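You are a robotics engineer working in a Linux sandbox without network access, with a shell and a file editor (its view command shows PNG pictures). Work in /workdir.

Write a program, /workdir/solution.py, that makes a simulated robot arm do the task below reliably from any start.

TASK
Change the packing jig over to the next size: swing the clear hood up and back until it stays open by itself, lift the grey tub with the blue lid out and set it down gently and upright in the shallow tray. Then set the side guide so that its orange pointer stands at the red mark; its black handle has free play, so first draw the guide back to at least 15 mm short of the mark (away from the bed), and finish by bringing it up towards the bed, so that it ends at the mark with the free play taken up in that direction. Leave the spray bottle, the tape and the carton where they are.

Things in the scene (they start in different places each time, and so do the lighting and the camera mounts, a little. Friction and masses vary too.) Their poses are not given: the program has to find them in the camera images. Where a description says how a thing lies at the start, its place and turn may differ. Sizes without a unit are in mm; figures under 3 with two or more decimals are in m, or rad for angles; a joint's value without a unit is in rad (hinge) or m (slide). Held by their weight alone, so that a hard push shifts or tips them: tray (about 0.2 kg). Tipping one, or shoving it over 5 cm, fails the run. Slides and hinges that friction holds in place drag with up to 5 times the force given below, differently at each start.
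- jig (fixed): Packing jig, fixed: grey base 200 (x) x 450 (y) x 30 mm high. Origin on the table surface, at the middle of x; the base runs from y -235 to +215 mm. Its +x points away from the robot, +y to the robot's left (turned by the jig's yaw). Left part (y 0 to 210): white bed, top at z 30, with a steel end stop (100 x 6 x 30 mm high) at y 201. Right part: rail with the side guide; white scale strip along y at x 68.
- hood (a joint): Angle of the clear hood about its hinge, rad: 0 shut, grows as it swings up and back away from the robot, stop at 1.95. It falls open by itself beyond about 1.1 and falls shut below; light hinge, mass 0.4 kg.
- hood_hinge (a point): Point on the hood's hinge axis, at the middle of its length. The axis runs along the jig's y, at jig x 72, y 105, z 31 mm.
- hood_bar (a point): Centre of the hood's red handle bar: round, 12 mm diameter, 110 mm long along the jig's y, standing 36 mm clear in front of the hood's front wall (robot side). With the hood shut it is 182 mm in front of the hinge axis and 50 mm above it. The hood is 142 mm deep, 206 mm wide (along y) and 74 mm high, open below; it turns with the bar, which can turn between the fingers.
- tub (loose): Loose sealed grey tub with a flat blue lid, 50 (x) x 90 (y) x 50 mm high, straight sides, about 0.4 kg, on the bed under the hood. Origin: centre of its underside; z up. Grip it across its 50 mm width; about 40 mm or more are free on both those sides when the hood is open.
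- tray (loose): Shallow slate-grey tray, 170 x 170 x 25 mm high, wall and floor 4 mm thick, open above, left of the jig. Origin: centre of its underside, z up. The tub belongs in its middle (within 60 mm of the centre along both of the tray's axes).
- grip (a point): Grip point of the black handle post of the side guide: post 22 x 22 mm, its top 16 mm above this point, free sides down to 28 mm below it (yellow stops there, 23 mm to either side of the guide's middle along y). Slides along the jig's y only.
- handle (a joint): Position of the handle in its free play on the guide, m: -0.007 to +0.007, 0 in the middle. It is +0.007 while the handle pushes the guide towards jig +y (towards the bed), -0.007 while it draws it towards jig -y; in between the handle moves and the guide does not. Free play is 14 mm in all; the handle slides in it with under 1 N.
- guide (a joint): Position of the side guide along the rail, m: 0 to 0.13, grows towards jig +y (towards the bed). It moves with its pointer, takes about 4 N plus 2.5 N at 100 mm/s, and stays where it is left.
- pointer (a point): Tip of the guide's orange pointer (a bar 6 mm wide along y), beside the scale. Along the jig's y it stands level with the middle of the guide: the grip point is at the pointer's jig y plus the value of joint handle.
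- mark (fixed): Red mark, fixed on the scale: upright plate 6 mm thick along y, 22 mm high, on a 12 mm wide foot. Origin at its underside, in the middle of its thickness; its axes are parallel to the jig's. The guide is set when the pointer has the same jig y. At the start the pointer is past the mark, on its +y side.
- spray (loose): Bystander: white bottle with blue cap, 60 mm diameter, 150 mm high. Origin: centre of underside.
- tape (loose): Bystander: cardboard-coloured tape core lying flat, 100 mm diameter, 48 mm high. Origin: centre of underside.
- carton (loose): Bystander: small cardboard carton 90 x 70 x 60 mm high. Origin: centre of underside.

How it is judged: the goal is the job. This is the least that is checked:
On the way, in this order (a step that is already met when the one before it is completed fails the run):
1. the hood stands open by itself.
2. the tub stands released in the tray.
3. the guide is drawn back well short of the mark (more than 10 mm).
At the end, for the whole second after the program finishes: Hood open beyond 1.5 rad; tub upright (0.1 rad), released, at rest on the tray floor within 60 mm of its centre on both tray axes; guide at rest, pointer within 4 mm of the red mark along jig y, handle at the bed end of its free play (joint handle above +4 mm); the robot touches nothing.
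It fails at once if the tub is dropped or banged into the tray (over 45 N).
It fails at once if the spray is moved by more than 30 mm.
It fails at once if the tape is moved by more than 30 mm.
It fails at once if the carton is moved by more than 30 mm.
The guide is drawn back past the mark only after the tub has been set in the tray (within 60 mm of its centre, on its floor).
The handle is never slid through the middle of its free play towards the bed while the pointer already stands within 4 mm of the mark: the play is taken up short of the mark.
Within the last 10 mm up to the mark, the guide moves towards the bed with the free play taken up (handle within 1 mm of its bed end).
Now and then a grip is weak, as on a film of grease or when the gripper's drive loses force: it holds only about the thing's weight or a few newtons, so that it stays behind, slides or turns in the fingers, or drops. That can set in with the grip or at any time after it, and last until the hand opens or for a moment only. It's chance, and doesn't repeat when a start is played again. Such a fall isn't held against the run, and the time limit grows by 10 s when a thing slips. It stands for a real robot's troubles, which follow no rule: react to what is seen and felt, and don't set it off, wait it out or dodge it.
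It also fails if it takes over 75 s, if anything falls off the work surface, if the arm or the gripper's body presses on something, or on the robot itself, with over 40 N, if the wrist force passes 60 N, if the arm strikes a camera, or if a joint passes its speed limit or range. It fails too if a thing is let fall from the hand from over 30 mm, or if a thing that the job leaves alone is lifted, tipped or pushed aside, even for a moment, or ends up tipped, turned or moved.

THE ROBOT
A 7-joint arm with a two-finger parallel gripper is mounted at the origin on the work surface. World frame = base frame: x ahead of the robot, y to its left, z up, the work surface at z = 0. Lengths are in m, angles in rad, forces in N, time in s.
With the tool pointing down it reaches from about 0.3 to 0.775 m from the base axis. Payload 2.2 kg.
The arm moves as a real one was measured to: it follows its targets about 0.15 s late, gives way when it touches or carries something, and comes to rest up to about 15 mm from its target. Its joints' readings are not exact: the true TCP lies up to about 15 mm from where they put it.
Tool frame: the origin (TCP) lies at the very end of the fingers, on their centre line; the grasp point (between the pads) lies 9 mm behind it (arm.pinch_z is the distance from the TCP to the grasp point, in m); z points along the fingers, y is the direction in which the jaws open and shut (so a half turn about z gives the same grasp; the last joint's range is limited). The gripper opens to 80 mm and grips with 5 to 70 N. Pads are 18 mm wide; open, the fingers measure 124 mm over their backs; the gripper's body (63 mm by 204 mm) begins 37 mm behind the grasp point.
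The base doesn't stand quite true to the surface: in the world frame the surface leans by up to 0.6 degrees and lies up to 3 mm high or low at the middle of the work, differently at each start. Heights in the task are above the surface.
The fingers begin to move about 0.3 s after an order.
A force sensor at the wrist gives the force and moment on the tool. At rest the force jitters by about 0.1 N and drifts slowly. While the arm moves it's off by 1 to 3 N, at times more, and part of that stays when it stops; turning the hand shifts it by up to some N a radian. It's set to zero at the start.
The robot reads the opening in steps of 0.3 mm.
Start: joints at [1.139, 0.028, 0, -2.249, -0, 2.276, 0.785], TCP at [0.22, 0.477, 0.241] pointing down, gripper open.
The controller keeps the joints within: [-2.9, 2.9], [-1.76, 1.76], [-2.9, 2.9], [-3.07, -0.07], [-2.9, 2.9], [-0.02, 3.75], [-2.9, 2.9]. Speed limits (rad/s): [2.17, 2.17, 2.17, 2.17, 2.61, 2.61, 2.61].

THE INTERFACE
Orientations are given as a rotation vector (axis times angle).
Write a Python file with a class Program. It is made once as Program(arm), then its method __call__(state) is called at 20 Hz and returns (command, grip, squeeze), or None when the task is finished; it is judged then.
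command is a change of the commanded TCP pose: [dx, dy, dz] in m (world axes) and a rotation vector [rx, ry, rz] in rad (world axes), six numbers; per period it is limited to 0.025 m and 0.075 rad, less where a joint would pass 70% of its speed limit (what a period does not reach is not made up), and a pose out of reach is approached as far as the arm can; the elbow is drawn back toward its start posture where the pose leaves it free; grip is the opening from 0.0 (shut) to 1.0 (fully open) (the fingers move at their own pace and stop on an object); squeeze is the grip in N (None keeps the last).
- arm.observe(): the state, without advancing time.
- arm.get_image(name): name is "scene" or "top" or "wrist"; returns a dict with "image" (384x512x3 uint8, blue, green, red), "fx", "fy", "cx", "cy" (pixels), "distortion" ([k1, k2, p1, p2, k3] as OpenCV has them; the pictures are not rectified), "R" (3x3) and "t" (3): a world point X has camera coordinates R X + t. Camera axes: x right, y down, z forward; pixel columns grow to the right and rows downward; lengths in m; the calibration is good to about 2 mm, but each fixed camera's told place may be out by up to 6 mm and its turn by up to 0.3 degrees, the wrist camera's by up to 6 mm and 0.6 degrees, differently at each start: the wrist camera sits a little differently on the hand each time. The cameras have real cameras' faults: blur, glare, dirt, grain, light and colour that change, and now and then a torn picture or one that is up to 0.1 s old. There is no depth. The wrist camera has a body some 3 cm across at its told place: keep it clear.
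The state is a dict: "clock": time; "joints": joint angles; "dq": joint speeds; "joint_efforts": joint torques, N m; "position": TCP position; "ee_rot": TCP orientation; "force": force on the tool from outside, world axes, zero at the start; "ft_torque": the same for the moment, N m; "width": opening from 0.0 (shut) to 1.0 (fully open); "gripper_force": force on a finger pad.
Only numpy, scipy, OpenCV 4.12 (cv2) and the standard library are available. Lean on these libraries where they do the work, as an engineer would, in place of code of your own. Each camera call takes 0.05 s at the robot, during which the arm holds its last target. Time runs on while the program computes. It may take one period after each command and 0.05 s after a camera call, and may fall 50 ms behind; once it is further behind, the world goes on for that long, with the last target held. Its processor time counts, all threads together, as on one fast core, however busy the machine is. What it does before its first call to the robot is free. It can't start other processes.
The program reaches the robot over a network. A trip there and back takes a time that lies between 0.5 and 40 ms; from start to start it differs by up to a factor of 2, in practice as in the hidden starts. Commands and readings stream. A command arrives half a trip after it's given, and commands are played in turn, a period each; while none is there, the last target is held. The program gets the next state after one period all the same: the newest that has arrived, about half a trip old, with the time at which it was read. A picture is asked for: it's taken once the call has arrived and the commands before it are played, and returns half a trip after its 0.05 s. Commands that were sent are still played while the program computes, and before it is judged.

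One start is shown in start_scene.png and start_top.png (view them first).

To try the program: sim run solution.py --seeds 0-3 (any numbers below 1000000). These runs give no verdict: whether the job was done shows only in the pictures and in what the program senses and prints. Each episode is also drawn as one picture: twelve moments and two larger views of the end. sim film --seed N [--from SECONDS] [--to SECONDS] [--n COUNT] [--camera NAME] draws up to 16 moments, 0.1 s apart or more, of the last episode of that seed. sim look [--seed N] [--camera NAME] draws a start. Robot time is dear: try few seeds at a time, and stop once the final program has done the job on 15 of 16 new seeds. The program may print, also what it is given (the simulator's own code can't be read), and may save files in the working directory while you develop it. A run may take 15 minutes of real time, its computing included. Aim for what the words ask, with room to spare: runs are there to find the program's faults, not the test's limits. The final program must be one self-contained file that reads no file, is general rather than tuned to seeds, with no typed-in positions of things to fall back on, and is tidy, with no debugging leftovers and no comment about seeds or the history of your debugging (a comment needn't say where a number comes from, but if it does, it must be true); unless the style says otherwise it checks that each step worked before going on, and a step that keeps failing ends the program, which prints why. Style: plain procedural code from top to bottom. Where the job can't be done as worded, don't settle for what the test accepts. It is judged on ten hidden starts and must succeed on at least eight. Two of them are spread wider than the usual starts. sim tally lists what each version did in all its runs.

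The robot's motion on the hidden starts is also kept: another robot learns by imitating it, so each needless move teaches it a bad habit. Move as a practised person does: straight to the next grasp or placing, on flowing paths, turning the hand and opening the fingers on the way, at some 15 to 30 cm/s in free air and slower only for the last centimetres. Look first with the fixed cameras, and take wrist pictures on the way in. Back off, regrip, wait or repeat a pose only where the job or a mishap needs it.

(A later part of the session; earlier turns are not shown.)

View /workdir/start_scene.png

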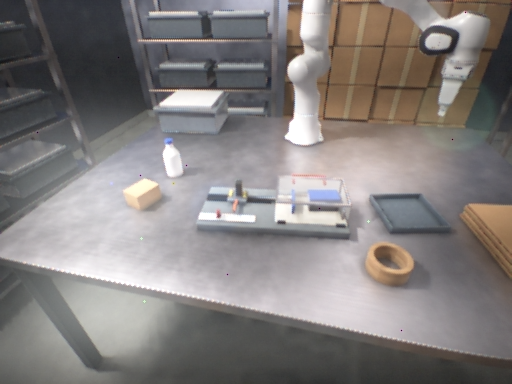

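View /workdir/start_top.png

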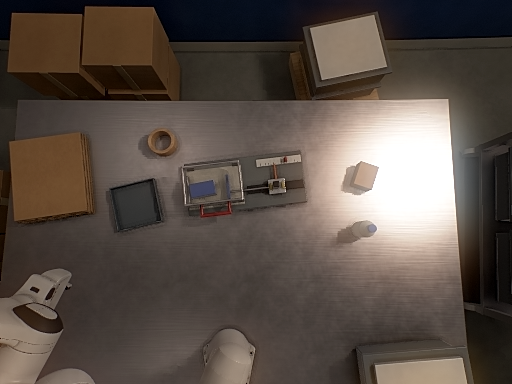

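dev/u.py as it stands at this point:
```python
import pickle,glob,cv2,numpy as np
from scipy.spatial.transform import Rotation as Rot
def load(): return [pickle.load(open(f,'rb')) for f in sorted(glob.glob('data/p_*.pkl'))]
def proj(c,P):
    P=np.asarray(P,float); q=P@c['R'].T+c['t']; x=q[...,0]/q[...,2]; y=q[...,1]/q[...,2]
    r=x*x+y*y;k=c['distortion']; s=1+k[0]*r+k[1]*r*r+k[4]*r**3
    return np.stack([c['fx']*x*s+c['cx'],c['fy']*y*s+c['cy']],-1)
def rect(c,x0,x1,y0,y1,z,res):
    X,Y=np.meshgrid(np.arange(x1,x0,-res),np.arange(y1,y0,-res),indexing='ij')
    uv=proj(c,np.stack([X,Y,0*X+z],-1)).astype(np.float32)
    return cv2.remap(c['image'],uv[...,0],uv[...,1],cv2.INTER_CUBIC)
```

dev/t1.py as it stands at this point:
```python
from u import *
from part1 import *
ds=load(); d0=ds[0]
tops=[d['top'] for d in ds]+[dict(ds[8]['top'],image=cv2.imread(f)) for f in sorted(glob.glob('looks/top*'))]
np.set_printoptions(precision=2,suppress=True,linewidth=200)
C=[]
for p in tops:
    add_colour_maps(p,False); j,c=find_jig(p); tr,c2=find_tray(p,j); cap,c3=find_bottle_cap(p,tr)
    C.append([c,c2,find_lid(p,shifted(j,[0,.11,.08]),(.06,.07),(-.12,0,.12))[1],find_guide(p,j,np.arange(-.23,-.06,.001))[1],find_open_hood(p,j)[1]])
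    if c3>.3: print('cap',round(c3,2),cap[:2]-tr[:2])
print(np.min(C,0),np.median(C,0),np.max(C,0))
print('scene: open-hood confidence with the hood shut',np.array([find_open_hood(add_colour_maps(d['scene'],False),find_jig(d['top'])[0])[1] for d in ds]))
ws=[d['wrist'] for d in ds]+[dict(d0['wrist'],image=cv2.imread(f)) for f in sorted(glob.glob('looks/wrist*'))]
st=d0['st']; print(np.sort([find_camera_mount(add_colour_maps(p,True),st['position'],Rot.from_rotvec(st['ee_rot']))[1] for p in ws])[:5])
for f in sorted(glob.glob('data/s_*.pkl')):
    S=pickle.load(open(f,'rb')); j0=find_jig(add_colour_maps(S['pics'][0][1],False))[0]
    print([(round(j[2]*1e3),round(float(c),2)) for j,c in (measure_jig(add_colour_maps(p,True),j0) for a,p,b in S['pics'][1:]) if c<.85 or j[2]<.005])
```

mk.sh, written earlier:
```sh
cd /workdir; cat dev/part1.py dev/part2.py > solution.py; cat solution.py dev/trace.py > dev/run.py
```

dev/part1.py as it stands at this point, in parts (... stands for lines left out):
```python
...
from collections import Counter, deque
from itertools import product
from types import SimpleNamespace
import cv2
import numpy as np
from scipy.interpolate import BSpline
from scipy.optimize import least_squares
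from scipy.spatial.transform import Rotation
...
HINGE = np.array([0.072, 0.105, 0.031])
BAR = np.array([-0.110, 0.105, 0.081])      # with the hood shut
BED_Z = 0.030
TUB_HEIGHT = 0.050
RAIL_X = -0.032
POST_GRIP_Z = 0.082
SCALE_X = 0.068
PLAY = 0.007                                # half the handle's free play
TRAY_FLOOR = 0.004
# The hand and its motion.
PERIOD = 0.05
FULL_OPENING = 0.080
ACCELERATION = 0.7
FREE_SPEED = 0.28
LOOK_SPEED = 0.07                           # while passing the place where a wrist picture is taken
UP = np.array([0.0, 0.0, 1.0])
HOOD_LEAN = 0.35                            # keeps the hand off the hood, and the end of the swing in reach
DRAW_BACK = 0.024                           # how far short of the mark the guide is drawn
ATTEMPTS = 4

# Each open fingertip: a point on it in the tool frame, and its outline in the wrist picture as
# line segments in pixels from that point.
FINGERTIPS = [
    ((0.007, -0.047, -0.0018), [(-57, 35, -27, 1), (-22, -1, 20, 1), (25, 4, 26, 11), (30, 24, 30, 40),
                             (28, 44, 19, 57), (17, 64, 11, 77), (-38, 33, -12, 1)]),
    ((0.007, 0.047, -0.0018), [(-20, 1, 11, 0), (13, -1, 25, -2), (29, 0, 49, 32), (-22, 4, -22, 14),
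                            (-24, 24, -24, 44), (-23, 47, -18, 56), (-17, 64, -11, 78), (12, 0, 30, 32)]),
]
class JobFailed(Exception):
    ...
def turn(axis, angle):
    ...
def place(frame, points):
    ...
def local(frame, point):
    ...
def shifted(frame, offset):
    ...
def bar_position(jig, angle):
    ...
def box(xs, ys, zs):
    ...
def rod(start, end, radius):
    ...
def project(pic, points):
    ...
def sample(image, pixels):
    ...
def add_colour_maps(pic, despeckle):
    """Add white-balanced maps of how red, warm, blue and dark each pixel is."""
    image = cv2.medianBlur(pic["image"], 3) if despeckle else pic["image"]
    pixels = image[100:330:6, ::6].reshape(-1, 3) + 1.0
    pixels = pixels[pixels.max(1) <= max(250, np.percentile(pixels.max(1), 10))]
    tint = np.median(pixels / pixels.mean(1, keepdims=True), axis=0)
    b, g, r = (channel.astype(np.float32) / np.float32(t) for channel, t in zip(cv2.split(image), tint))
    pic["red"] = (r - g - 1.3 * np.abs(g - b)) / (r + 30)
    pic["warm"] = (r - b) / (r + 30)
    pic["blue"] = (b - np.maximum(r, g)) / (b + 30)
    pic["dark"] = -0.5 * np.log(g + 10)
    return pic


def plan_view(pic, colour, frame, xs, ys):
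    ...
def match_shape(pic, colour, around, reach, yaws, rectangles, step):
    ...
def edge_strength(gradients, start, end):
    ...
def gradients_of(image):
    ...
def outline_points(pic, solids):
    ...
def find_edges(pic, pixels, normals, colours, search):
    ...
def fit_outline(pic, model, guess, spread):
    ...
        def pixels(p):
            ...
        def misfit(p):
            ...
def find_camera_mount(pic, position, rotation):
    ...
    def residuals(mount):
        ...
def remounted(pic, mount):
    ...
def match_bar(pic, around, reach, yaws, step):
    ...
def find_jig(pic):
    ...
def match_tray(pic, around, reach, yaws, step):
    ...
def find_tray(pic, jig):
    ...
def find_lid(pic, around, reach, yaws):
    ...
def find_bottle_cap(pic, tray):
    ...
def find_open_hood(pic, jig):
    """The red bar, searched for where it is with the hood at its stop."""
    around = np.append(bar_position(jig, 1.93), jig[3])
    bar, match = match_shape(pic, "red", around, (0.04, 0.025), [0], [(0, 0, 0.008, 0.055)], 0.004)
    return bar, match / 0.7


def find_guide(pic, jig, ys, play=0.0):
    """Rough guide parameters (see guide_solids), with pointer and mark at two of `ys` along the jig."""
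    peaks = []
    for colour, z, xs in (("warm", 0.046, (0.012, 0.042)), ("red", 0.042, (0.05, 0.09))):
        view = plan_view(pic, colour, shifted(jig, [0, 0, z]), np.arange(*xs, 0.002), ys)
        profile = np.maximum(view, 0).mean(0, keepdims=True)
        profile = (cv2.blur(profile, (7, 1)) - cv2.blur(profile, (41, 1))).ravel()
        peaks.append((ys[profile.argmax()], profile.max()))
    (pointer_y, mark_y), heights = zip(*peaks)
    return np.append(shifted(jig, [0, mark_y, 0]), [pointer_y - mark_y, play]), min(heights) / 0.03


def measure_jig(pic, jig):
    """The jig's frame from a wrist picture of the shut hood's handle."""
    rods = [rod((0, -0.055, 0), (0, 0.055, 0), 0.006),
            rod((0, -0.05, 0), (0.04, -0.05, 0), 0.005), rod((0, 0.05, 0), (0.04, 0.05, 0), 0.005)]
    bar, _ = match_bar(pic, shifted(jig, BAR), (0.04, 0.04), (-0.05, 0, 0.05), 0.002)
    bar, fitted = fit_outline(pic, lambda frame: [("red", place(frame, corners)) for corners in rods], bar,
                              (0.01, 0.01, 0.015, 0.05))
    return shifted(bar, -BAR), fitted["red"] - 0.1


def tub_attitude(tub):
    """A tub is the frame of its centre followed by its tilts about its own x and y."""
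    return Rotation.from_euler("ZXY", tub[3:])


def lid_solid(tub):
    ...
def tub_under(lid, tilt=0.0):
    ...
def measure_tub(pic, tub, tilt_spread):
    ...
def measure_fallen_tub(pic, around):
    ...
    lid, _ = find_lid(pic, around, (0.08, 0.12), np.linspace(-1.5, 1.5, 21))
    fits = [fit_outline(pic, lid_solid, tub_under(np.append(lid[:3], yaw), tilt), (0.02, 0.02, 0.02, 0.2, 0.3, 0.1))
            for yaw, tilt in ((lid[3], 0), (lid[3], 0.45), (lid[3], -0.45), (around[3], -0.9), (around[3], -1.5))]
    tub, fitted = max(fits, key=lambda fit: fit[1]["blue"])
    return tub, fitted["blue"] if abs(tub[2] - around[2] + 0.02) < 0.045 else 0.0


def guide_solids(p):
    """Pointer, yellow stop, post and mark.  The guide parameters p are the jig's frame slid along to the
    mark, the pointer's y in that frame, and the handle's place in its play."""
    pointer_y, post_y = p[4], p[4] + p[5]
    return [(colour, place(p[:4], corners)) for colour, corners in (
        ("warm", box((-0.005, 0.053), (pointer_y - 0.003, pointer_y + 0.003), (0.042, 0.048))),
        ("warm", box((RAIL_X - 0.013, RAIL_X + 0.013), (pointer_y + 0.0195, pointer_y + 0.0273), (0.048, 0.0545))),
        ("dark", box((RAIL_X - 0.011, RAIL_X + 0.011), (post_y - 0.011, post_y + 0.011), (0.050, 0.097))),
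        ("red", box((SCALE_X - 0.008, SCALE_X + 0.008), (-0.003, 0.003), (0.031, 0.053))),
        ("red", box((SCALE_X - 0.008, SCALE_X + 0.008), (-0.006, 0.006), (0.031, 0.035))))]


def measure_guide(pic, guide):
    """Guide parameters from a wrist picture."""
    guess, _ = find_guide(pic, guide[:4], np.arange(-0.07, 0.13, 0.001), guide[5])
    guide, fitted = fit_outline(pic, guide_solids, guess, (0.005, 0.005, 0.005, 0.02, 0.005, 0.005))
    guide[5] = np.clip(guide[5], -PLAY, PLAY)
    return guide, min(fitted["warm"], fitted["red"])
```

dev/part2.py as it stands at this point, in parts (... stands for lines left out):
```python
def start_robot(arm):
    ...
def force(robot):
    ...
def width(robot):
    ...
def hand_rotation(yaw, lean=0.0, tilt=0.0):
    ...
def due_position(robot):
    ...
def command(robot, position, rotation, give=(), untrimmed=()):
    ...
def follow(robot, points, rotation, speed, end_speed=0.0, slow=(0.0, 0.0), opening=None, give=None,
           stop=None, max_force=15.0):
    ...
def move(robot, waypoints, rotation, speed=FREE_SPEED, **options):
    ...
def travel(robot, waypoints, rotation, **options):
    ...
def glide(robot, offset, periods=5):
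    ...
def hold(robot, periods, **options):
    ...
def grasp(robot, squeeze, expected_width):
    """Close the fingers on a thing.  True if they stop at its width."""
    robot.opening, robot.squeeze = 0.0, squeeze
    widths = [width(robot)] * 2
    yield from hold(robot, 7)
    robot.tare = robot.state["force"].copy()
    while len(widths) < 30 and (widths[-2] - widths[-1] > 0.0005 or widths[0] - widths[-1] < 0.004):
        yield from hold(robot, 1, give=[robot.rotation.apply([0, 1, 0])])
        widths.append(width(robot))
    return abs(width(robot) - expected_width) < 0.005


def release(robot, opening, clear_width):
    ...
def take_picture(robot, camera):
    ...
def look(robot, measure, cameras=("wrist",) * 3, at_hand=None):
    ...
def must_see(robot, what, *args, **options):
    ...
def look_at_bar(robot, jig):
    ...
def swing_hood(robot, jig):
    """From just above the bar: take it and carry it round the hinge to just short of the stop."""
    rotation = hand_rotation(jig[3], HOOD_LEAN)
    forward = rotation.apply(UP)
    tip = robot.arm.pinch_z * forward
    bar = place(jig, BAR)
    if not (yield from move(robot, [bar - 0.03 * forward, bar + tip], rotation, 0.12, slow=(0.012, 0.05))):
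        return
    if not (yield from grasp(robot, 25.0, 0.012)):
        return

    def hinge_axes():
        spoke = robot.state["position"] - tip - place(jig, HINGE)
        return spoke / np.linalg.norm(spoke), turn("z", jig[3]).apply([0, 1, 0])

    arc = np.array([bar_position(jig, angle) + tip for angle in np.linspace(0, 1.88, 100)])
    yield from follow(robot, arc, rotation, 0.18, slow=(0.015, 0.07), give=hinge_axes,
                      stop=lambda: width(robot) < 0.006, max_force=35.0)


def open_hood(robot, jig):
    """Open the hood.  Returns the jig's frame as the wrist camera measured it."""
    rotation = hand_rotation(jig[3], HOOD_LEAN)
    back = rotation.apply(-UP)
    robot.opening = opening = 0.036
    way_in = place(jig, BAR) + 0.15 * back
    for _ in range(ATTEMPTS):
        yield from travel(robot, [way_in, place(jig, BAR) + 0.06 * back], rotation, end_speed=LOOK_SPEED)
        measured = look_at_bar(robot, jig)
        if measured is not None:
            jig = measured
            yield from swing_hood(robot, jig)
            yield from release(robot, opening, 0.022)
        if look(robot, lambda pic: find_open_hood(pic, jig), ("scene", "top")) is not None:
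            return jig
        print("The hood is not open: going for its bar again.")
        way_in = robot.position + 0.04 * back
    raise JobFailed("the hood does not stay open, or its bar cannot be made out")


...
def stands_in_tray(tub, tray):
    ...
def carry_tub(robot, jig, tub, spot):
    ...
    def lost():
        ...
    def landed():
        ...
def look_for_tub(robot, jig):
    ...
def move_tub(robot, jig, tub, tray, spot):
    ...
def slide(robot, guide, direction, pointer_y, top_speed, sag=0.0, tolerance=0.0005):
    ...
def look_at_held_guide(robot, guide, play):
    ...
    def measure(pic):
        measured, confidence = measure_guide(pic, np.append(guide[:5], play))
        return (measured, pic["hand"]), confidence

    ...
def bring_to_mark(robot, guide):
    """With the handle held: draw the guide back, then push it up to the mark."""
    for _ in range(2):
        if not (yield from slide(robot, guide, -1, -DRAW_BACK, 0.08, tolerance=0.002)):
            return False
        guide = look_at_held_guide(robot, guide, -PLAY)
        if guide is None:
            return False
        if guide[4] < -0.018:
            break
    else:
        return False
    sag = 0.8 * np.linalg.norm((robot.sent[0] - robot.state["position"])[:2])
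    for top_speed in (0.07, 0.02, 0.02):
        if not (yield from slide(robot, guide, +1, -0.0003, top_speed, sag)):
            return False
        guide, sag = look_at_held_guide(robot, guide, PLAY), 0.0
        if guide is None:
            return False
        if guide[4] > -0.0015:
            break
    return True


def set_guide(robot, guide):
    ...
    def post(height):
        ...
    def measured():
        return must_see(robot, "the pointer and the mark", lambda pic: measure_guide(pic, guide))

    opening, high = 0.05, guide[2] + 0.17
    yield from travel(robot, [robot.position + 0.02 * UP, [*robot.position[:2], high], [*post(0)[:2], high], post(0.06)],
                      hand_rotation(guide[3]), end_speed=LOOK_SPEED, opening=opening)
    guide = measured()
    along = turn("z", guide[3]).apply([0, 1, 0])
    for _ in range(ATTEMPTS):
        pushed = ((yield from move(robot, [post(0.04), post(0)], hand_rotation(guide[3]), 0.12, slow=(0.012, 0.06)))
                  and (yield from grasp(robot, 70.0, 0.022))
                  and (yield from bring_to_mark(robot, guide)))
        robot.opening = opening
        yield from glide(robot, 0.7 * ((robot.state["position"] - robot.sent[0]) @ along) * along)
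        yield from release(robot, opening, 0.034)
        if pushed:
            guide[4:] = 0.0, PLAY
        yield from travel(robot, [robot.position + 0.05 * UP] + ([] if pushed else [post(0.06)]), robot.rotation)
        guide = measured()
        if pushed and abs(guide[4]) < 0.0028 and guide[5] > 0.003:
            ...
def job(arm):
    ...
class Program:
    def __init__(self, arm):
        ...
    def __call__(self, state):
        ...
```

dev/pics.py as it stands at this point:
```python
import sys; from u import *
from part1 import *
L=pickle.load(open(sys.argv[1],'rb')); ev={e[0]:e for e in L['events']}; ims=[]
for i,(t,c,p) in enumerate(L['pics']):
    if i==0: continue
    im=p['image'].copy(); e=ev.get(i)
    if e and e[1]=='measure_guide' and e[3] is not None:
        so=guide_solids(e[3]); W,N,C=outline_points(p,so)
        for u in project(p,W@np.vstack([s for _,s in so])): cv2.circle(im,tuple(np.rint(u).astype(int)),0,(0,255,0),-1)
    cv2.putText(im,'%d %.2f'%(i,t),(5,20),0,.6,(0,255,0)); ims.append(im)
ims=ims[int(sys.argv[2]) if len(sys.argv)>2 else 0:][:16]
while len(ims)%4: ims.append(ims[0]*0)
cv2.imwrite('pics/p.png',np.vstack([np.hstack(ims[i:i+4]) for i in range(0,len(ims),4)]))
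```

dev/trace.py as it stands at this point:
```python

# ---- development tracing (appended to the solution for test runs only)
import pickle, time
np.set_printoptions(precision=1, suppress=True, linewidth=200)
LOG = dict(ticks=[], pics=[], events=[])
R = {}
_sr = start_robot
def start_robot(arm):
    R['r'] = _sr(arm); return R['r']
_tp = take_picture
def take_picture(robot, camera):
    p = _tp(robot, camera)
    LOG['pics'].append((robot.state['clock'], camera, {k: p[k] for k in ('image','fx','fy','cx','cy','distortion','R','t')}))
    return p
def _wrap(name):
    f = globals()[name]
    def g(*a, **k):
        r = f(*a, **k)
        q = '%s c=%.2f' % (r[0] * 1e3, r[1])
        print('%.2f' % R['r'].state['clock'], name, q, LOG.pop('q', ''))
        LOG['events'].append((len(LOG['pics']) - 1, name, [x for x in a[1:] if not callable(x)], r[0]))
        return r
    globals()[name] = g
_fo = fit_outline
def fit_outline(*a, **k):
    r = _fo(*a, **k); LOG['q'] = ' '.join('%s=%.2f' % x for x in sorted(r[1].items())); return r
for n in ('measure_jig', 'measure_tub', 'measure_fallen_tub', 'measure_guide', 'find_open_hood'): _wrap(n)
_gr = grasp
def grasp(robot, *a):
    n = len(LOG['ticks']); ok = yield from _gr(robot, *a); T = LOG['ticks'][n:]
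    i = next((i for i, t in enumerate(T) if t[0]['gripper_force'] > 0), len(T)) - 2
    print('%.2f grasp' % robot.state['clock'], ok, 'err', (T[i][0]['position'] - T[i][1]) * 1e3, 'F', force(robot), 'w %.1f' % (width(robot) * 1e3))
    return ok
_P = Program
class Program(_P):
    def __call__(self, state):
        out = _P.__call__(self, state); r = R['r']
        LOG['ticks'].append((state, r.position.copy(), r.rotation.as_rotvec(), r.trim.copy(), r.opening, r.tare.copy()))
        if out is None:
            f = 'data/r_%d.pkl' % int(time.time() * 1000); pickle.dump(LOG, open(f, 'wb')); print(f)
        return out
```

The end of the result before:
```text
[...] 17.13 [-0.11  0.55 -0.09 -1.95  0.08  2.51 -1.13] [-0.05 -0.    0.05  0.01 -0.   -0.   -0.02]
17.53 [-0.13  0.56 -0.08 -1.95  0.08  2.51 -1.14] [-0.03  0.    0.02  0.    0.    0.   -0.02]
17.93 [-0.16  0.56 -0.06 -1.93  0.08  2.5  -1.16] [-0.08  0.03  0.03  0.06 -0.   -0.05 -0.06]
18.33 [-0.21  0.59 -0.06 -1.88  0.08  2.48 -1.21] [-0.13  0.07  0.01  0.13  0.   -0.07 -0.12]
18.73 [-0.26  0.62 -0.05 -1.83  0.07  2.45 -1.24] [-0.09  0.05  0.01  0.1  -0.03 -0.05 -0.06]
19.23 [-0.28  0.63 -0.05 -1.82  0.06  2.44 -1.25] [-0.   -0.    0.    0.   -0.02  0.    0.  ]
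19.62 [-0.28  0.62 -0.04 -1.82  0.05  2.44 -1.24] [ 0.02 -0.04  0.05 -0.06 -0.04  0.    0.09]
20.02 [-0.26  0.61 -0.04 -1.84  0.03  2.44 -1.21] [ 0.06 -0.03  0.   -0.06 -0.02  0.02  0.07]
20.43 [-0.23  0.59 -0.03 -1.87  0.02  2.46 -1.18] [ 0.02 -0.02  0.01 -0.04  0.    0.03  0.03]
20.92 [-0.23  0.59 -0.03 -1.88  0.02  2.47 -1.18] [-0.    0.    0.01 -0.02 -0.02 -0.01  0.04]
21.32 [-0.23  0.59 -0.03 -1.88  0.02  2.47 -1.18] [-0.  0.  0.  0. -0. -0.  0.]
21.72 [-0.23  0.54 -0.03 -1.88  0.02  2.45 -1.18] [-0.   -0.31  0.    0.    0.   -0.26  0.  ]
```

```bash
cd /workdir; python3 - <<'E'
s=open('dev/part1.py').read()
s=s.replace("HOOD_LEAN = 0.35                            # keeps the hand off the hood, and the end of the swing in reach","BAR_LEAN = 0.12                             # keeps the hand off the hood; much more nears a singular posture")
open('dev/part1.py','w').write(s)
s=open('dev/part2.py').read().replace('HOOD_LEAN','BAR_LEAN').replace("opening = 0.036","opening = 0.033")
old=s[s.index("    arc = np.array([bar_position"):s.index("def open_hood")]
s=s.replace(old,'''    # The hand leans further out on the way if the end of the swing is near the limit of its reach.
    arc = np.array([bar_position(jig, angle) for angle in np.linspace(0, 1.88, 100)])
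    rotation = hand_rotation(jig[3], BAR_LEAN + np.clip(3 * (np.linalg.norm(arc[-1, :2]) - 0.75), 0, 0.35))
    arc += np.linspace(tip, robot.arm.pinch_z * rotation.apply(UP), len(arc))
    yield from follow(robot, arc, rotation, 0.18, slow=(0.015, 0.07), give=hinge_axes,
                      stop=lambda: width(robot) < 0.006, max_force=35.0)


''')
s=s.replace('''    """Close the fingers on a thing.  True if they stop at its width."""
''','''    """Close the fingers on a thing, once the hand is on course.  True if they stop at its width."""
    for _ in range(30):
        if np.linalg.norm(robot.state["position"] - due_position(robot)) < 0.008:
            break
        yield from hold(robot, 1)
''')
open('dev/part2.py','w').write(s)
E
sh dev/mk.sh; sim run dev/run.py --seeds 3-6
```

```text
seed 3: ran (25.17 s)
  peaks (forces smoothed over 0.04 s; joint_speed as a share of its limit): {'wrist_N': 14.62, 'joint_speed': 0.49}
  printed:
    2.45 measure_jig [593.3 -82.3   3.6   7.9] c=0.83 red=0.93
    2.53 measure_jig [593.5 -82.5   3.    7.4] c=0.77 red=0.87
    4.06 grasp True err [-0.5  0.6 -0.1] F [-3.5 -0.2  5.7] w 11.1
    6.96 find_open_hood [783.5  32.  186.8   7.4] c=1.05 
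    8.33 measure_tub [587.5  58.4  61.2   6.7  -0.3  -0. ] c=0.89 blue=0.84
    9.97 grasp True err [-1. -0.  2.] F [-3.8 -0.3  4. ] w 49.6
    13.22 measure_tub [564.6 389.3  32.3   7.3   3.   -0.2] c=0.11 blue=0.06
    13.22 measure_tub [564.6 389.3  32.3   7.5   3.   -0.2] c=0.08 blue=0.03
    13.22 measure_tub [564.6 389.3  32.3   7.9   3.   -0.2] c=0.08 blue=0.03
    The tub is not seen standing in the tray: looking for it.
    14.35 measure_fallen_tub [564.8 389.8  39.1  -1.6  21.3  13.3] c=0.98 blue=0.45
    17.23 measure_guide [ 597.7 -254.2    6.1   10.7   51.2   -0.6] c=0.71 dark=0.69 red=0.76 warm=0.71
    17.23 measure_guide [ 597.7 -252.9    6.1    4.1   50.3    1.5] c=1.00 dark=0.67 red=1.00 warm=1.00
    18.79 grasp True err [-0.8  0.8  1.6] F [-5.3  0.6  3.2] w 21.6
    20.44 measure_guide [ 599.  -250.9    7.    -1.1  -23.4   -7. ] c=0.99 dark=0.44 red=1.00 warm=0.99
    22.22 measure_guide [ 599.2 -250.3    6.6   -2.    -1.9    4. ] c=0.94 dark=0.69 red=0.94 warm=0.95
    22.65 measure_guide [ 599.2 -250.3    6.6   -2.    -0.6    4.1] c=0.95 dark=0.65 red=0.97 warm=0.95
    23.78 measure_guide [ 598.  -251.3    6.7   -7.5   -0.2    5.5] c=0.83 dark=0.33 red=0.83 warm=0.90
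    Done: the pointer is -0.2 mm from the mark.
    data/r_1799215965750.pkl
seed 4: ran (24.23 s)
  peaks (forces smoothed over 0.04 s; joint_speed as a share of its limit): {'wrist_N': 14.54, 'joint_speed': 0.49}
  printed:
    2.72 measure_jig [ 570.  -184.     7.6 -118. ] c=0.58 red=0.68
    2.72 measure_jig [ 570.1 -183.4    7.7 -120.2] c=0.69 red=0.79
    2.72 measure_jig [ 570.2 -183.3    7.7 -120.6] c=0.61 red=0.71
    2.99 measure_jig [ 570.4 -183.     8.1 -118.7] c=0.59 red=0.69
    2.99 measure_jig [ 570.5 -182.8    8.3 -117.3] c=0.65 red=0.75
    2.99 measure_jig [ 570.5 -182.9    8.  -118.4] c=0.61 red=0.71
    4.71 grasp True err [-0.5  0.6 -1. ] F [-2.6  0.7  4.5] w 11.1
    7.56 find_open_hood [ 769.2  -92.4  192.1 -117.3] c=0.92 
    8.95 measure_tub [ 585.   -42.    65.7 -127.4   -0.1   -0. ] c=1.01 blue=0.96
    10.64 grasp True err [-1.3  0.4  1.5] F [-2.  -0.3  3.5] w 49.3
    13.84 measure_tub [ 524.5  243.3   37.4 -118.7  -11.7    5. ] c=0.86 blue=0.81
    16.69 measure_guide [ 551.7 -356.5    9.3 -122.5   52.6    5.8] c=1.00 dark=0.59 red=1.00 warm=1.00
    18.24 grasp True err [-0.5  1.1  1.1] F [0.6 0.1 0.9] w 21.6
    19.94 measure_guide [ 552.3 -353.3   11.4 -126.   -26.7   -5.3] c=0.72 dark=0.43 red=0.72 warm=0.99
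    21.63 measure_guide [ 552.5 -352.8   10.9 -129.    -1.6    2.4] c=0.91 dark=0.45 red=0.91 warm=0.96
    22.82 measure_guide [ 551.6 -354.1    9.9 -130.8   -1.7    7. ] c=0.74 dark=0.56 red=0.74 warm=0.96
    Done: the pointer is -1.7 mm from the mark.
    data/r_1799215967894.pkl
seed 5: ran (23.88 s)
  peaks (forces smoothed over 0.04 s; joint_speed as a share of its limit): {'wrist_N': 16.34, 'joint_speed': 0.48}
  printed:
    2.72 measure_jig [ 531.3 -197.2    3.9  -70.7] c=0.65 red=0.75
    2.72 measure_jig [ 531.6 -197.5    3.3  -71. ] c=0.68 red=0.78
    2.72 measure_jig [ 531.8 -197.4    3.2  -71.1] c=0.63 red=0.73
    2.99 measure_jig [ 531.7 -197.5    3.2  -72.2] c=0.66 red=0.76
    2.99 measure_jig [ 531.6 -197.5    3.2  -72.5] c=0.64 red=0.74
    2.99 measure_jig [ 531.7 -197.4    3.2  -71.5] c=0.67 red=0.77
    4.76 grasp True err [-0.4  0.5 -1.5] F [-3.7  1.2  5. ] w 11.1
    7.61 find_open_hood [ 729.8 -102.3  187.   -71.5] c=0.83 
    9.05 measure_tub [ 523.1  -51.6   61.1 -116.2    0.1   -0. ] c=1.05 blue=1.00
    10.69 grasp True err [-1.  -0.1  1.6] F [-2.7  0.5  4. ] w 49.6
    13.94 measure_tub [482.3 233.   35.3 -79.   21.4   3.1] c=0.77 blue=0.72
    16.79 measure_guide [ 522.4 -368.9    4.6  -73.8   51.7    0.1] c=0.93 dark=0.60 red=1.00 warm=0.93
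    18.34 grasp True err [-0.3  1.2  0.7] F [0.3 0.4 0.6] w 21.3
    19.84 measure_guide [ 523.7 -367.5    5.   -72.7  -16.5   -7. ] c=0.92 dark=0.47 red=0.92 warm=0.99
    21.28 measure_guide [ 523.5 -367.6    4.9  -71.1   -0.7    6.4] c=0.98 dark=0.62 red=1.00 warm=0.98
    22.48 measure_guide [ 522.8 -368.2    4.4  -75.9    0.1    7. ] c=0.96 dark=0.38 red=0.96 warm=1.00
    Done: the pointer is +0.1 mm from the mark.
    data/r_1799215968146.pkl
seed 6: ran (24.36 s)
  peaks (forces smoothed over 0.04 s; joint_speed as a share of its limit): {'wrist_N': 14.3, 'joint_speed': 0.51}
  printed:
    2.55 measure_jig [ 569.8 -137.     8.4  -44.2] c=0.78 red=0.88
    2.63 measure_jig [ 570.  -136.7    8.2  -44.3] c=0.77 red=0.87
    4.12 grasp True err [-0.4  0.5 -0.8] F [-2.2  0.5  3.4] w 11.1
    6.97 find_open_hood [765.5 -36.3 192.  -44.3] c=0.52 
    6.97 find_open_hood [748.2 -63.5 192.  -44.3] c=0.17 
    8.43 measure_tub [570.2   4.   64.7   6.4   0.4   0.2] c=1.05 blue=1.00
    10.12 grasp True err [-1.2  0.2  1.7] F [-1.7  0.4  3.7] w 49.6
    13.47 measure_tub [527.9 322.8  38.1 -21.7   6.8   7.6] c=0.85 blue=0.80
    16.50 measure_guide [ 565.3 -301.     8.6  -45.3   28.7    7. ] c=0.98 dark=0.67 red=1.00 warm=0.98
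    18.03 grasp True err [-0.4  1.1  1.4] F [0.2 0.2 1.1] w 21.6
    19.48 measure_guide [ 566.  -298.8   10.7  -48.4  -24.5   -7. ] c=0.65 dark=0.50 red=0.65 warm=0.99
    19.48 measure_guide [ 565.9 -298.7   11.   -47.6  -25.    -7. ] c=0.68 dark=0.46 red=0.68 warm=0.99
    19.48 measure_guide [ 566.  -299.1   10.8  -48.1  -25.    -7. ] c=0.68 dark=0.54 red=0.68 warm=0.99
    21.33 measure_guide [ 566.  -298.2   10.3  -46.1   -2.     5. ] c=0.97 dark=0.64 red=0.97 warm=0.97
    21.82 measure_guide [ 565.9 -298.2   10.6  -44.3   -0.3    1.7] c=0.96 dark=0.61 red=0.96 warm=0.97
    22.95 measure_guide [ 565.  -299.6    9.4  -48.9   -0.3    7. ] c=0.98 dark=0.48 red=1.00 warm=0.98
    Done: the pointer is -0.3 mm from the mark.
    data/r_1799215969842.pkl
seed 3 drawn, picture: /workdir/pics/film_35_3.png
seed 4 drawn, picture: /workdir/pics/film_35_4.png
seed 5 drawn, picture: /workdir/pics/film_35_5.png
seed 6 drawn, picture: /workdir/pics/film_35_6.png
4 run
```

```bash
cd /workdir; cat > dev/sel.py <<'E'
import sys; from u import *
from part1 import *
ims=[]
rods=[rod((0, -0.055, 0), (0, 0.055, 0), 0.006),rod((0, -0.05, 0), (0.04, -0.05, 0), 0.005), rod((0, 0.05, 0), (0.04, 0.05, 0), 0.005)]
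for a in sys.argv[1:]:
    f,name,k=a.split(':'); L=pickle.load(open(glob.glob('data/r_*%s.pkl'%f)[0],'rb'))
    e=[e for e in L['events'] if name in e[1]][int(k)]; p=L['pics'][e[0]][2]
    im=cv2.resize(p['image'],None,fx=1.25,fy=1.25,interpolation=cv2.INTER_CUBIC)
    so={'guide':lambda:guide_solids(e[3]),'tub':lambda:lid_solid(e[3]),'jig':lambda:[('red',place(shifted(e[3],BAR),r)) for r in rods],'hood':lambda:[('red',place(e[3],rods[0]))]}[name]()
    W,N,C=outline_points(p,so)
    if name!='hood':
      for u in project(p,W@np.vstack([s for _,s in so])): cv2.circle(im,tuple(np.rint((u+.5)*1.25-.5).astype(int)),1,(0,255,0),-1)
    cv2.putText(im,a,(5,20),0,.6,(0,255,0)); ims.append(im)
while len(ims)%3: ims.append(ims[0]*0)
cv2.imwrite('pics/p.png',np.vstack([np.hstack(ims[i:i+3]) for i in range(0,len(ims),3)]))
E
python3 dev/sel.py 965750:tub:1 965750:tub:4 967894:jig:2 969842:hood:0 969842:hood:1 968146:guide:0 969842:guide:1 879700:guide:0 967894:guide:3
```

View /workdir/pics/p.png

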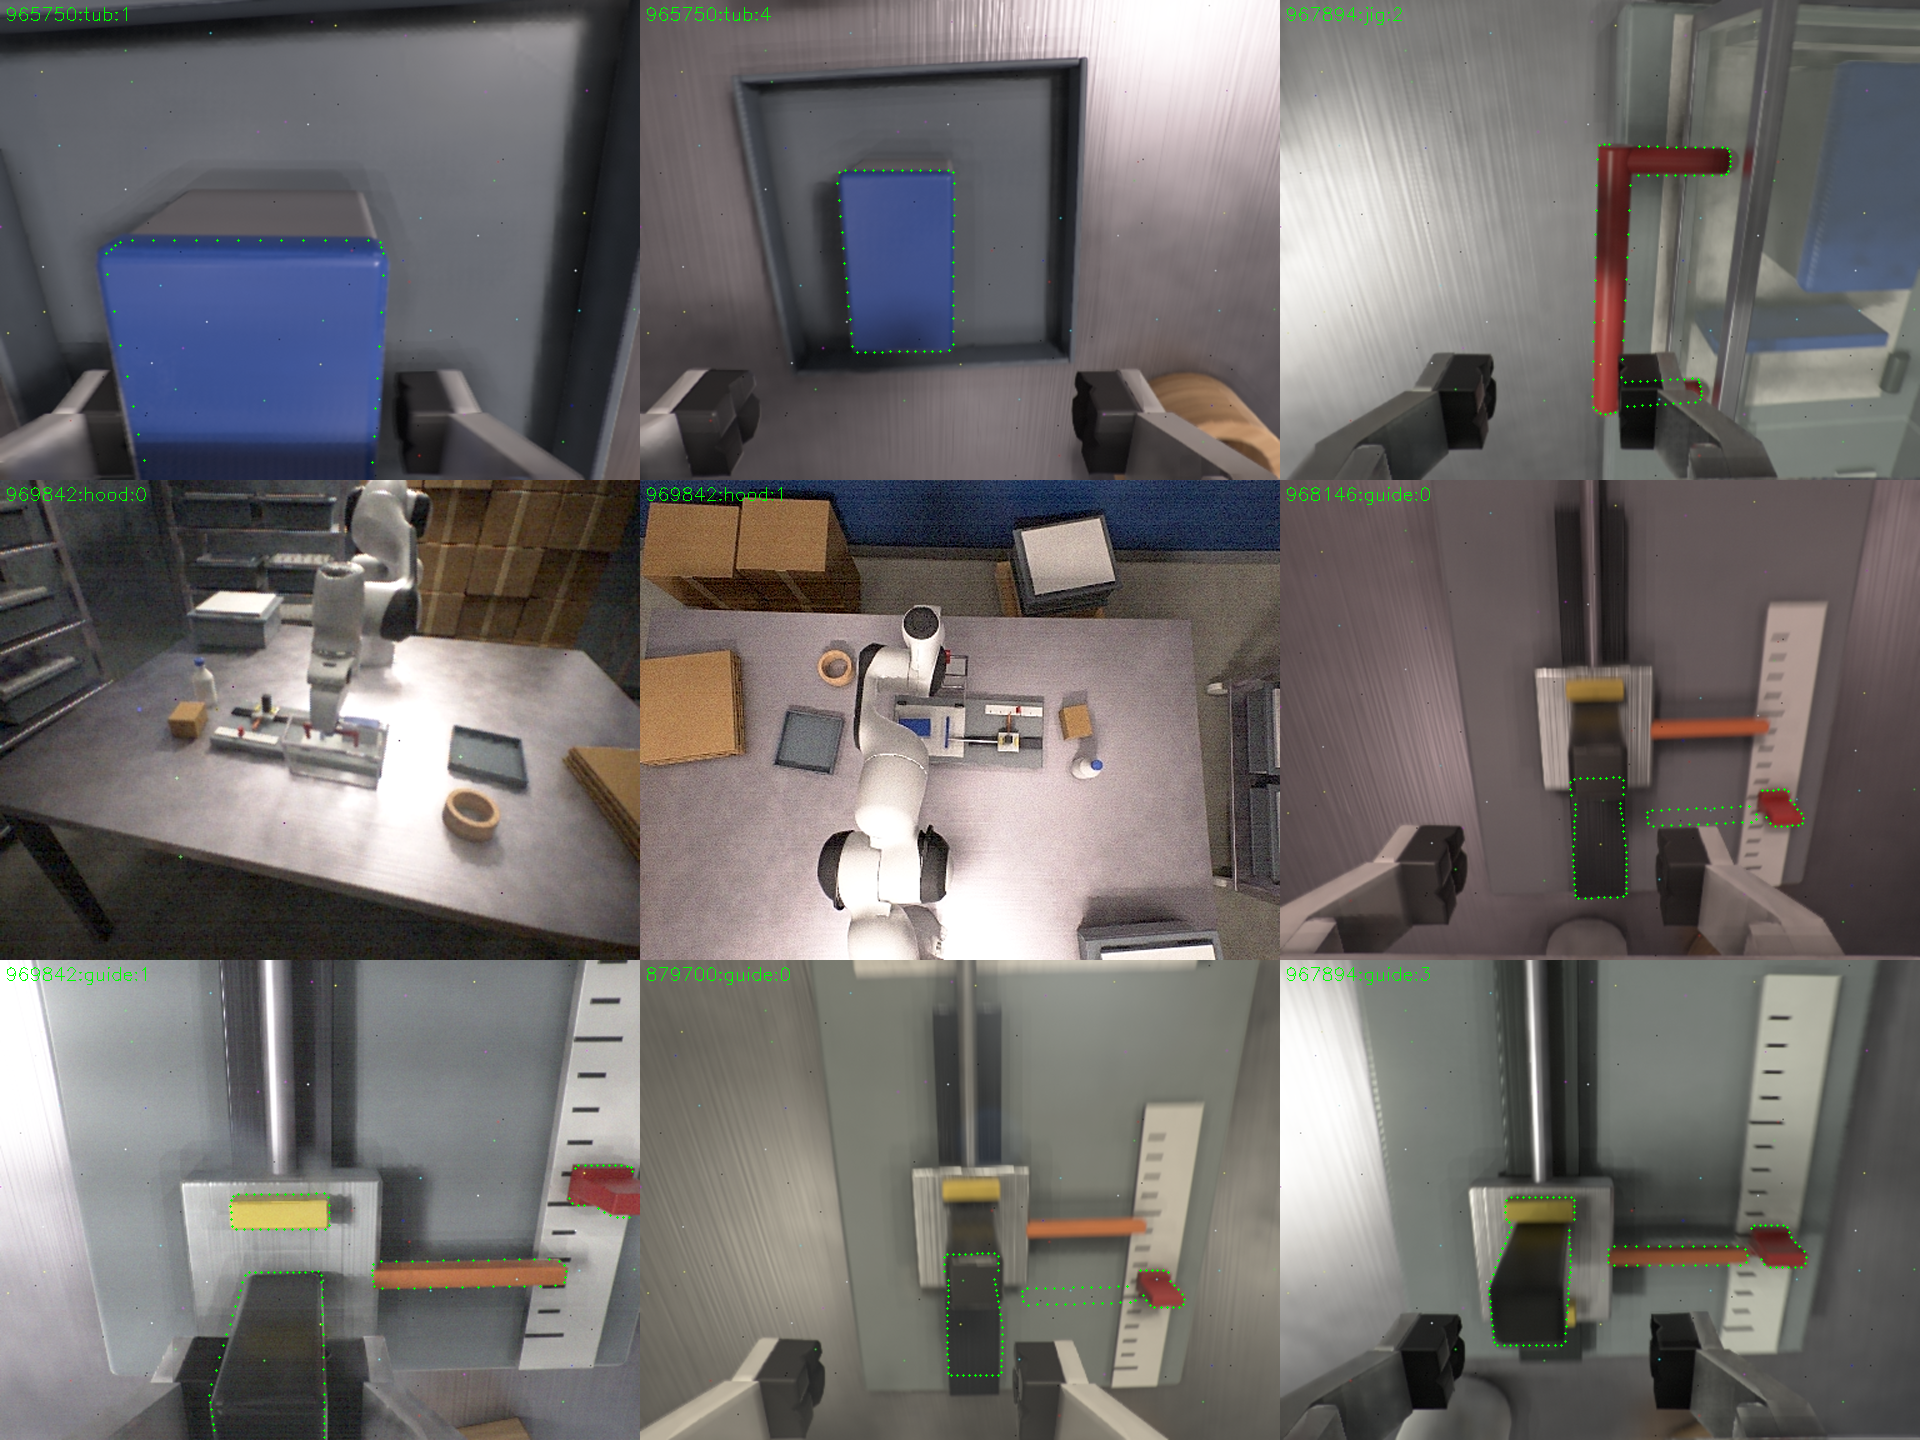

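```bash
cd /workdir; python3 - <<'E'
s=open('dev/part1.py').read()
old=s[s.index("    pixels = image[100:330"):s.index("    b, g, r = (channel")]
s=s.replace(old,'''    pixels = image[100::6, ::6].reshape(-1, 3) + 1.0
    pixels = pixels[pixels.max(1) <= max(250, np.percentile(pixels.max(1), 10))]
    saturation = 1 - pixels.min(1) / pixels.max(1)
    greys = pixels[saturation <= np.percentile(saturation, 30) + 0.15]
    tint = np.median(greys / greys.mean(1, keepdims=True), axis=0)
''')
old=s[s.index("    rods = [rod("):s.index("def tub_attitude")]
s=s.replace(old,'''    # A finger may hide the far leg, so that goes by another colour map and does not count for the confidence.
    rods = [("red", rod((0, -0.055, 0), (0, 0.055, 0), 0.006)),
            ("red", rod((0, 0.05, 0), (0.04, 0.05, 0), 0.005)),
            ("warm", rod((0, -0.05, 0), (0.04, -0.05, 0), 0.005))]
    bar, _ = match_bar(pic, shifted(jig, BAR), (0.04, 0.04), (-0.05, 0, 0.05), 0.002)
    bar, fitted = fit_outline(pic, lambda frame: [(colour, place(frame, corners)) for colour, corners in rods],
                              bar, (0.01, 0.01, 0.015, 0.05))
    return shifted(bar, -BAR), fitted["red"]


''')
s=s.replace('''def find_guide(pic, jig, ys, play=0.0):
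    """Rough guide parameters (see guide_solids), with pointer and mark at two of `ys` along the jig."""''','''def find_guide(pic, jig, ys):
    """The guide, roughly, with its pointer and the mark at two of `ys` along the jig.

    A guide is the jig's frame slid along to the mark, followed by the pointer's y in that frame and the
    handle's place in its play.
    """''').replace("[pointer_y - mark_y, play]","[pointer_y - mark_y, 0]")
s=s[:s.index('def guide_solids')]+'''def guide_solids(guide):
    """The pointer, the yellow stop on the bed side, and the mark's plate and foot."""
    y = guide[4]
    return [(colour, place(guide, corners)) for colour, corners in (
        ("warm", box((-0.005, 0.053), (y - 0.003, y + 0.003), (0.042, 0.048))),
        ("warm", box((RAIL_X - 0.013, RAIL_X + 0.013), (y + 0.0195, y + 0.0273), (0.048, 0.0545))),
        ("red", box((SCALE_X - 0.008, SCALE_X + 0.008), (-0.003, 0.003), (0.031, 0.053))),
        ("red", box((SCALE_X - 0.008, SCALE_X + 0.008), (-0.006, 0.006), (0.031, 0.035))))]


def measure_guide(pic, guide):
    """The guide from a wrist picture.  The play is read from where the black post's foot begins."""
    guess, _ = find_guide(pic, guide, np.arange(-0.07, 0.13, 0.001))
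    guide, fitted = fit_outline(pic, guide_solids, guess[:5], (0.005, 0.005, 0.005, 0.02, 0.005))
    plays = np.arange(-0.011, 0.0111, 0.0005)
    post_side = shifted(guide, [RAIL_X, guide[4] + 0.011, 0.049])
    dark = plan_view(pic, "dark", post_side, np.linspace(-0.007, 0.007, 8), plays).mean(0)
    play = plays[3:-3][(dark[:-6] - dark[6:]).argmax()]
    return np.append(guide, np.clip(play, -PLAY, PLAY)), min(fitted["warm"], fitted["red"] + 0.15)
'''
open('dev/part1.py','w').write(s)
s=open('dev/part2.py').read()
s=s.replace("measure_guide(pic, np.append(guide[:5], play))","measure_guide(pic, guide)").replace('("scene", "top")) is not None','("wrist", "scene", "top")) is not None')
s=s.replace("place(jig, BAR) + 0.06 * back], rotation, end_speed=LOOK_SPEED)","place(jig, BAR + [0.007, 0, 0]) + 0.075 * back], rotation,\n                          end_speed=LOOK_SPEED)").replace("+ 0.15 * back","+ 0.16 * back")
s=s.replace("slide(robot, guide, +1, -0.0003,","slide(robot, guide, +1, 0.0005,")
s=s.replace("""[post(0.06)]), robot.rotation)
""","""[post(0.06)]), robot.rotation)
        yield from hold(robot, 3)
""").replace("            guide[4:] = 0.0, PLAY\n","").replace("        if pushed:\n        yield","        yield")
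open('dev/part2.py','w').write(s)
s=open('dev/trace.py').read().replace("[x for x in a[1:] if not callable(x)], r[0]))","[np.copy(x) for x in a[1:] if not callable(x)], r[0].copy()))")
open('dev/trace.py','w').write(s)
E
sh dev/mk.sh
cat > dev/t5.py <<'E'
from u import *
from part1 import *
np.set_printoptions(precision=1,suppress=True,linewidth=200)
for f in sorted(glob.glob('data/r_*.pkl'))[1:]:
    L=pickle.load(open(f,'rb')); print(f); o=[]; G=[]
    for i,name,args,r in L['events']:
        t,c,p=L['pics'][i]; add_colour_maps(p,c=='wrist')
        if name=='find_open_hood' or 'fallen' in name: continue
        r2,cf=globals()[name](p,*args)
        if name=='measure_guide': G.append((t,r2)); o.append('G %.1f play %.1f c%.2f'%(r2[4]*1e3,r2[5]*1e3,cf))
        else: o.append('%s dz%.1f c%.2f'%(name[8:],(r2[2]-r[2])*1e3,cf))
    print('  ',' | '.join(o))
    if G:
        pos=lambda t:min(L['ticks'],key=lambda k:abs(k[0]['clock']-t))[0]['position']
        tg=next(k[0]['clock'] for k in L['ticks'] if k[0]['clock']>G[0][0] and k[0]['gripper_force']>10)
        t1,g1=next(g for g in G if g[0]>tg); g0=[g for g in G if g[0]<tg][-1][1]
        print('   play implied by the draw: %.1f'%((g1[4]-PLAY+local(g1,pos(tg))[1]-local(g1,pos(t1+.03))[1]-g0[4])*1e3))
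E
python3 dev/t5.py; python3 dev/t1.py | sed -n '5,7p'
```

```text
data/r_1799215877246.pkl
   jig dz-0.1 c0.97 | jig dz-0.1 c0.93 | jig dz-0.1 c0.95 | jig dz-0.2 c0.98 | jig dz-0.2 c0.88 | jig dz-0.1 c1.00 | jig dz-0.1 c0.89 | jig dz-0.1 c1.00
data/r_1799215879700.pkl
   jig dz-0.1 c1.00 | jig dz-0.1 c1.00 | tub dz0.0 c0.99 | tub dz-0.0 c0.87 | G 39.6 play 6.5 c0.96 | G -15.0 play 7.0 c0.99 | G -23.1 play 7.0 c0.99 | G -1.6 play 6.5 c0.99 | G -0.8 play 6.5 c1.00
   play implied by the draw: 2.0
data/r_1799215880111.pkl
   jig dz-0.1 c0.97 | jig dz-0.2 c0.98 | tub dz-0.0 c0.81 | tub dz-0.0 c0.87 | G 47.1 play 2.5 c0.96 | G -23.8 play 7.0 c0.99 | G -1.3 play 6.0 c0.97 | G -0.2 play 6.5 c0.98
   play implied by the draw: 2.5
data/r_1799215965750.pkl
   jig dz-0.1 c0.95 | jig dz-0.2 c0.98 | tub dz-0.0 c0.89 | tub dz-0.0 c0.11 | tub dz-0.0 c0.08 | tub dz-0.0 c0.08 | G 51.7 play 6.5 c0.75 | G 50.2 play 7.0 c1.00 | G -23.4 play 7.0 c0.99 | G -1.9 play 6.5 c0.97 | G -0.6 play 6.5 c0.97 | G 0.1 play 6.5 c0.97
   play implied by the draw: 0.2
data/r_1799215967894.pkl
   jig dz-0.2 c0.79 | jig dz0.1 c0.96 | jig dz0.1 c0.91 | jig dz-0.4 c0.97 | jig dz-0.3 c0.95 | jig dz-0.0 c0.95 | tub dz0.0 c1.01 | tub dz-0.0 c0.86 | G 52.5 play 5.5 c1.00 | G -26.2 play 7.0 c0.71 | G -1.4 play 6.0 c0.96 | G -1.2 play 6.5 c0.93
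   play implied by the draw: 2.4
data/r_1799215968146.pkl
   jig dz0.2 c1.00 | jig dz0.0 c1.00 | jig dz0.2 c0.96 | jig dz0.0 c1.00 | jig dz0.0 c0.98 | jig dz-0.1 c0.98 | tub dz0.0 c1.05 | tub dz-0.0 c0.77 | G 51.9 play 7.0 c0.96 | G -16.4 play 6.5 c0.99 | G -0.7 play 7.0 c0.98 | G 0.2 play 7.0 c1.00
   play implied by the draw: 6.2
data/r_1799215969842.pkl
   jig dz-0.2 c0.95 | jig dz-0.3 c1.00 | tub dz0.0 c1.05 | tub dz0.2 c0.82 | G 28.3 play 6.0 c0.96 | G -24.2 play -7.0 c0.70 | G -25.1 play -7.0 c0.83 | G -24.9 play -7.0 c0.79 | G -1.8 play 5.5 c0.97 | G -0.2 play 6.0 c0.97 | G 0.4 play 6.5 c0.98
   play implied by the draw: 6.3
[0.83 1.02 0.88 1.36 0.  ] [0.88 1.72 0.95 3.27 0.  ] [0.92 2.5  0.98 5.18 0.01]
scene: open-hood confidence with the hood shut [0.   0.05 0.01 0.04 0.04 0.   0.08 0.   0.   0.01 0.01 0.  ]
[0.91 0.91 0.92 0.93 0.93]
```

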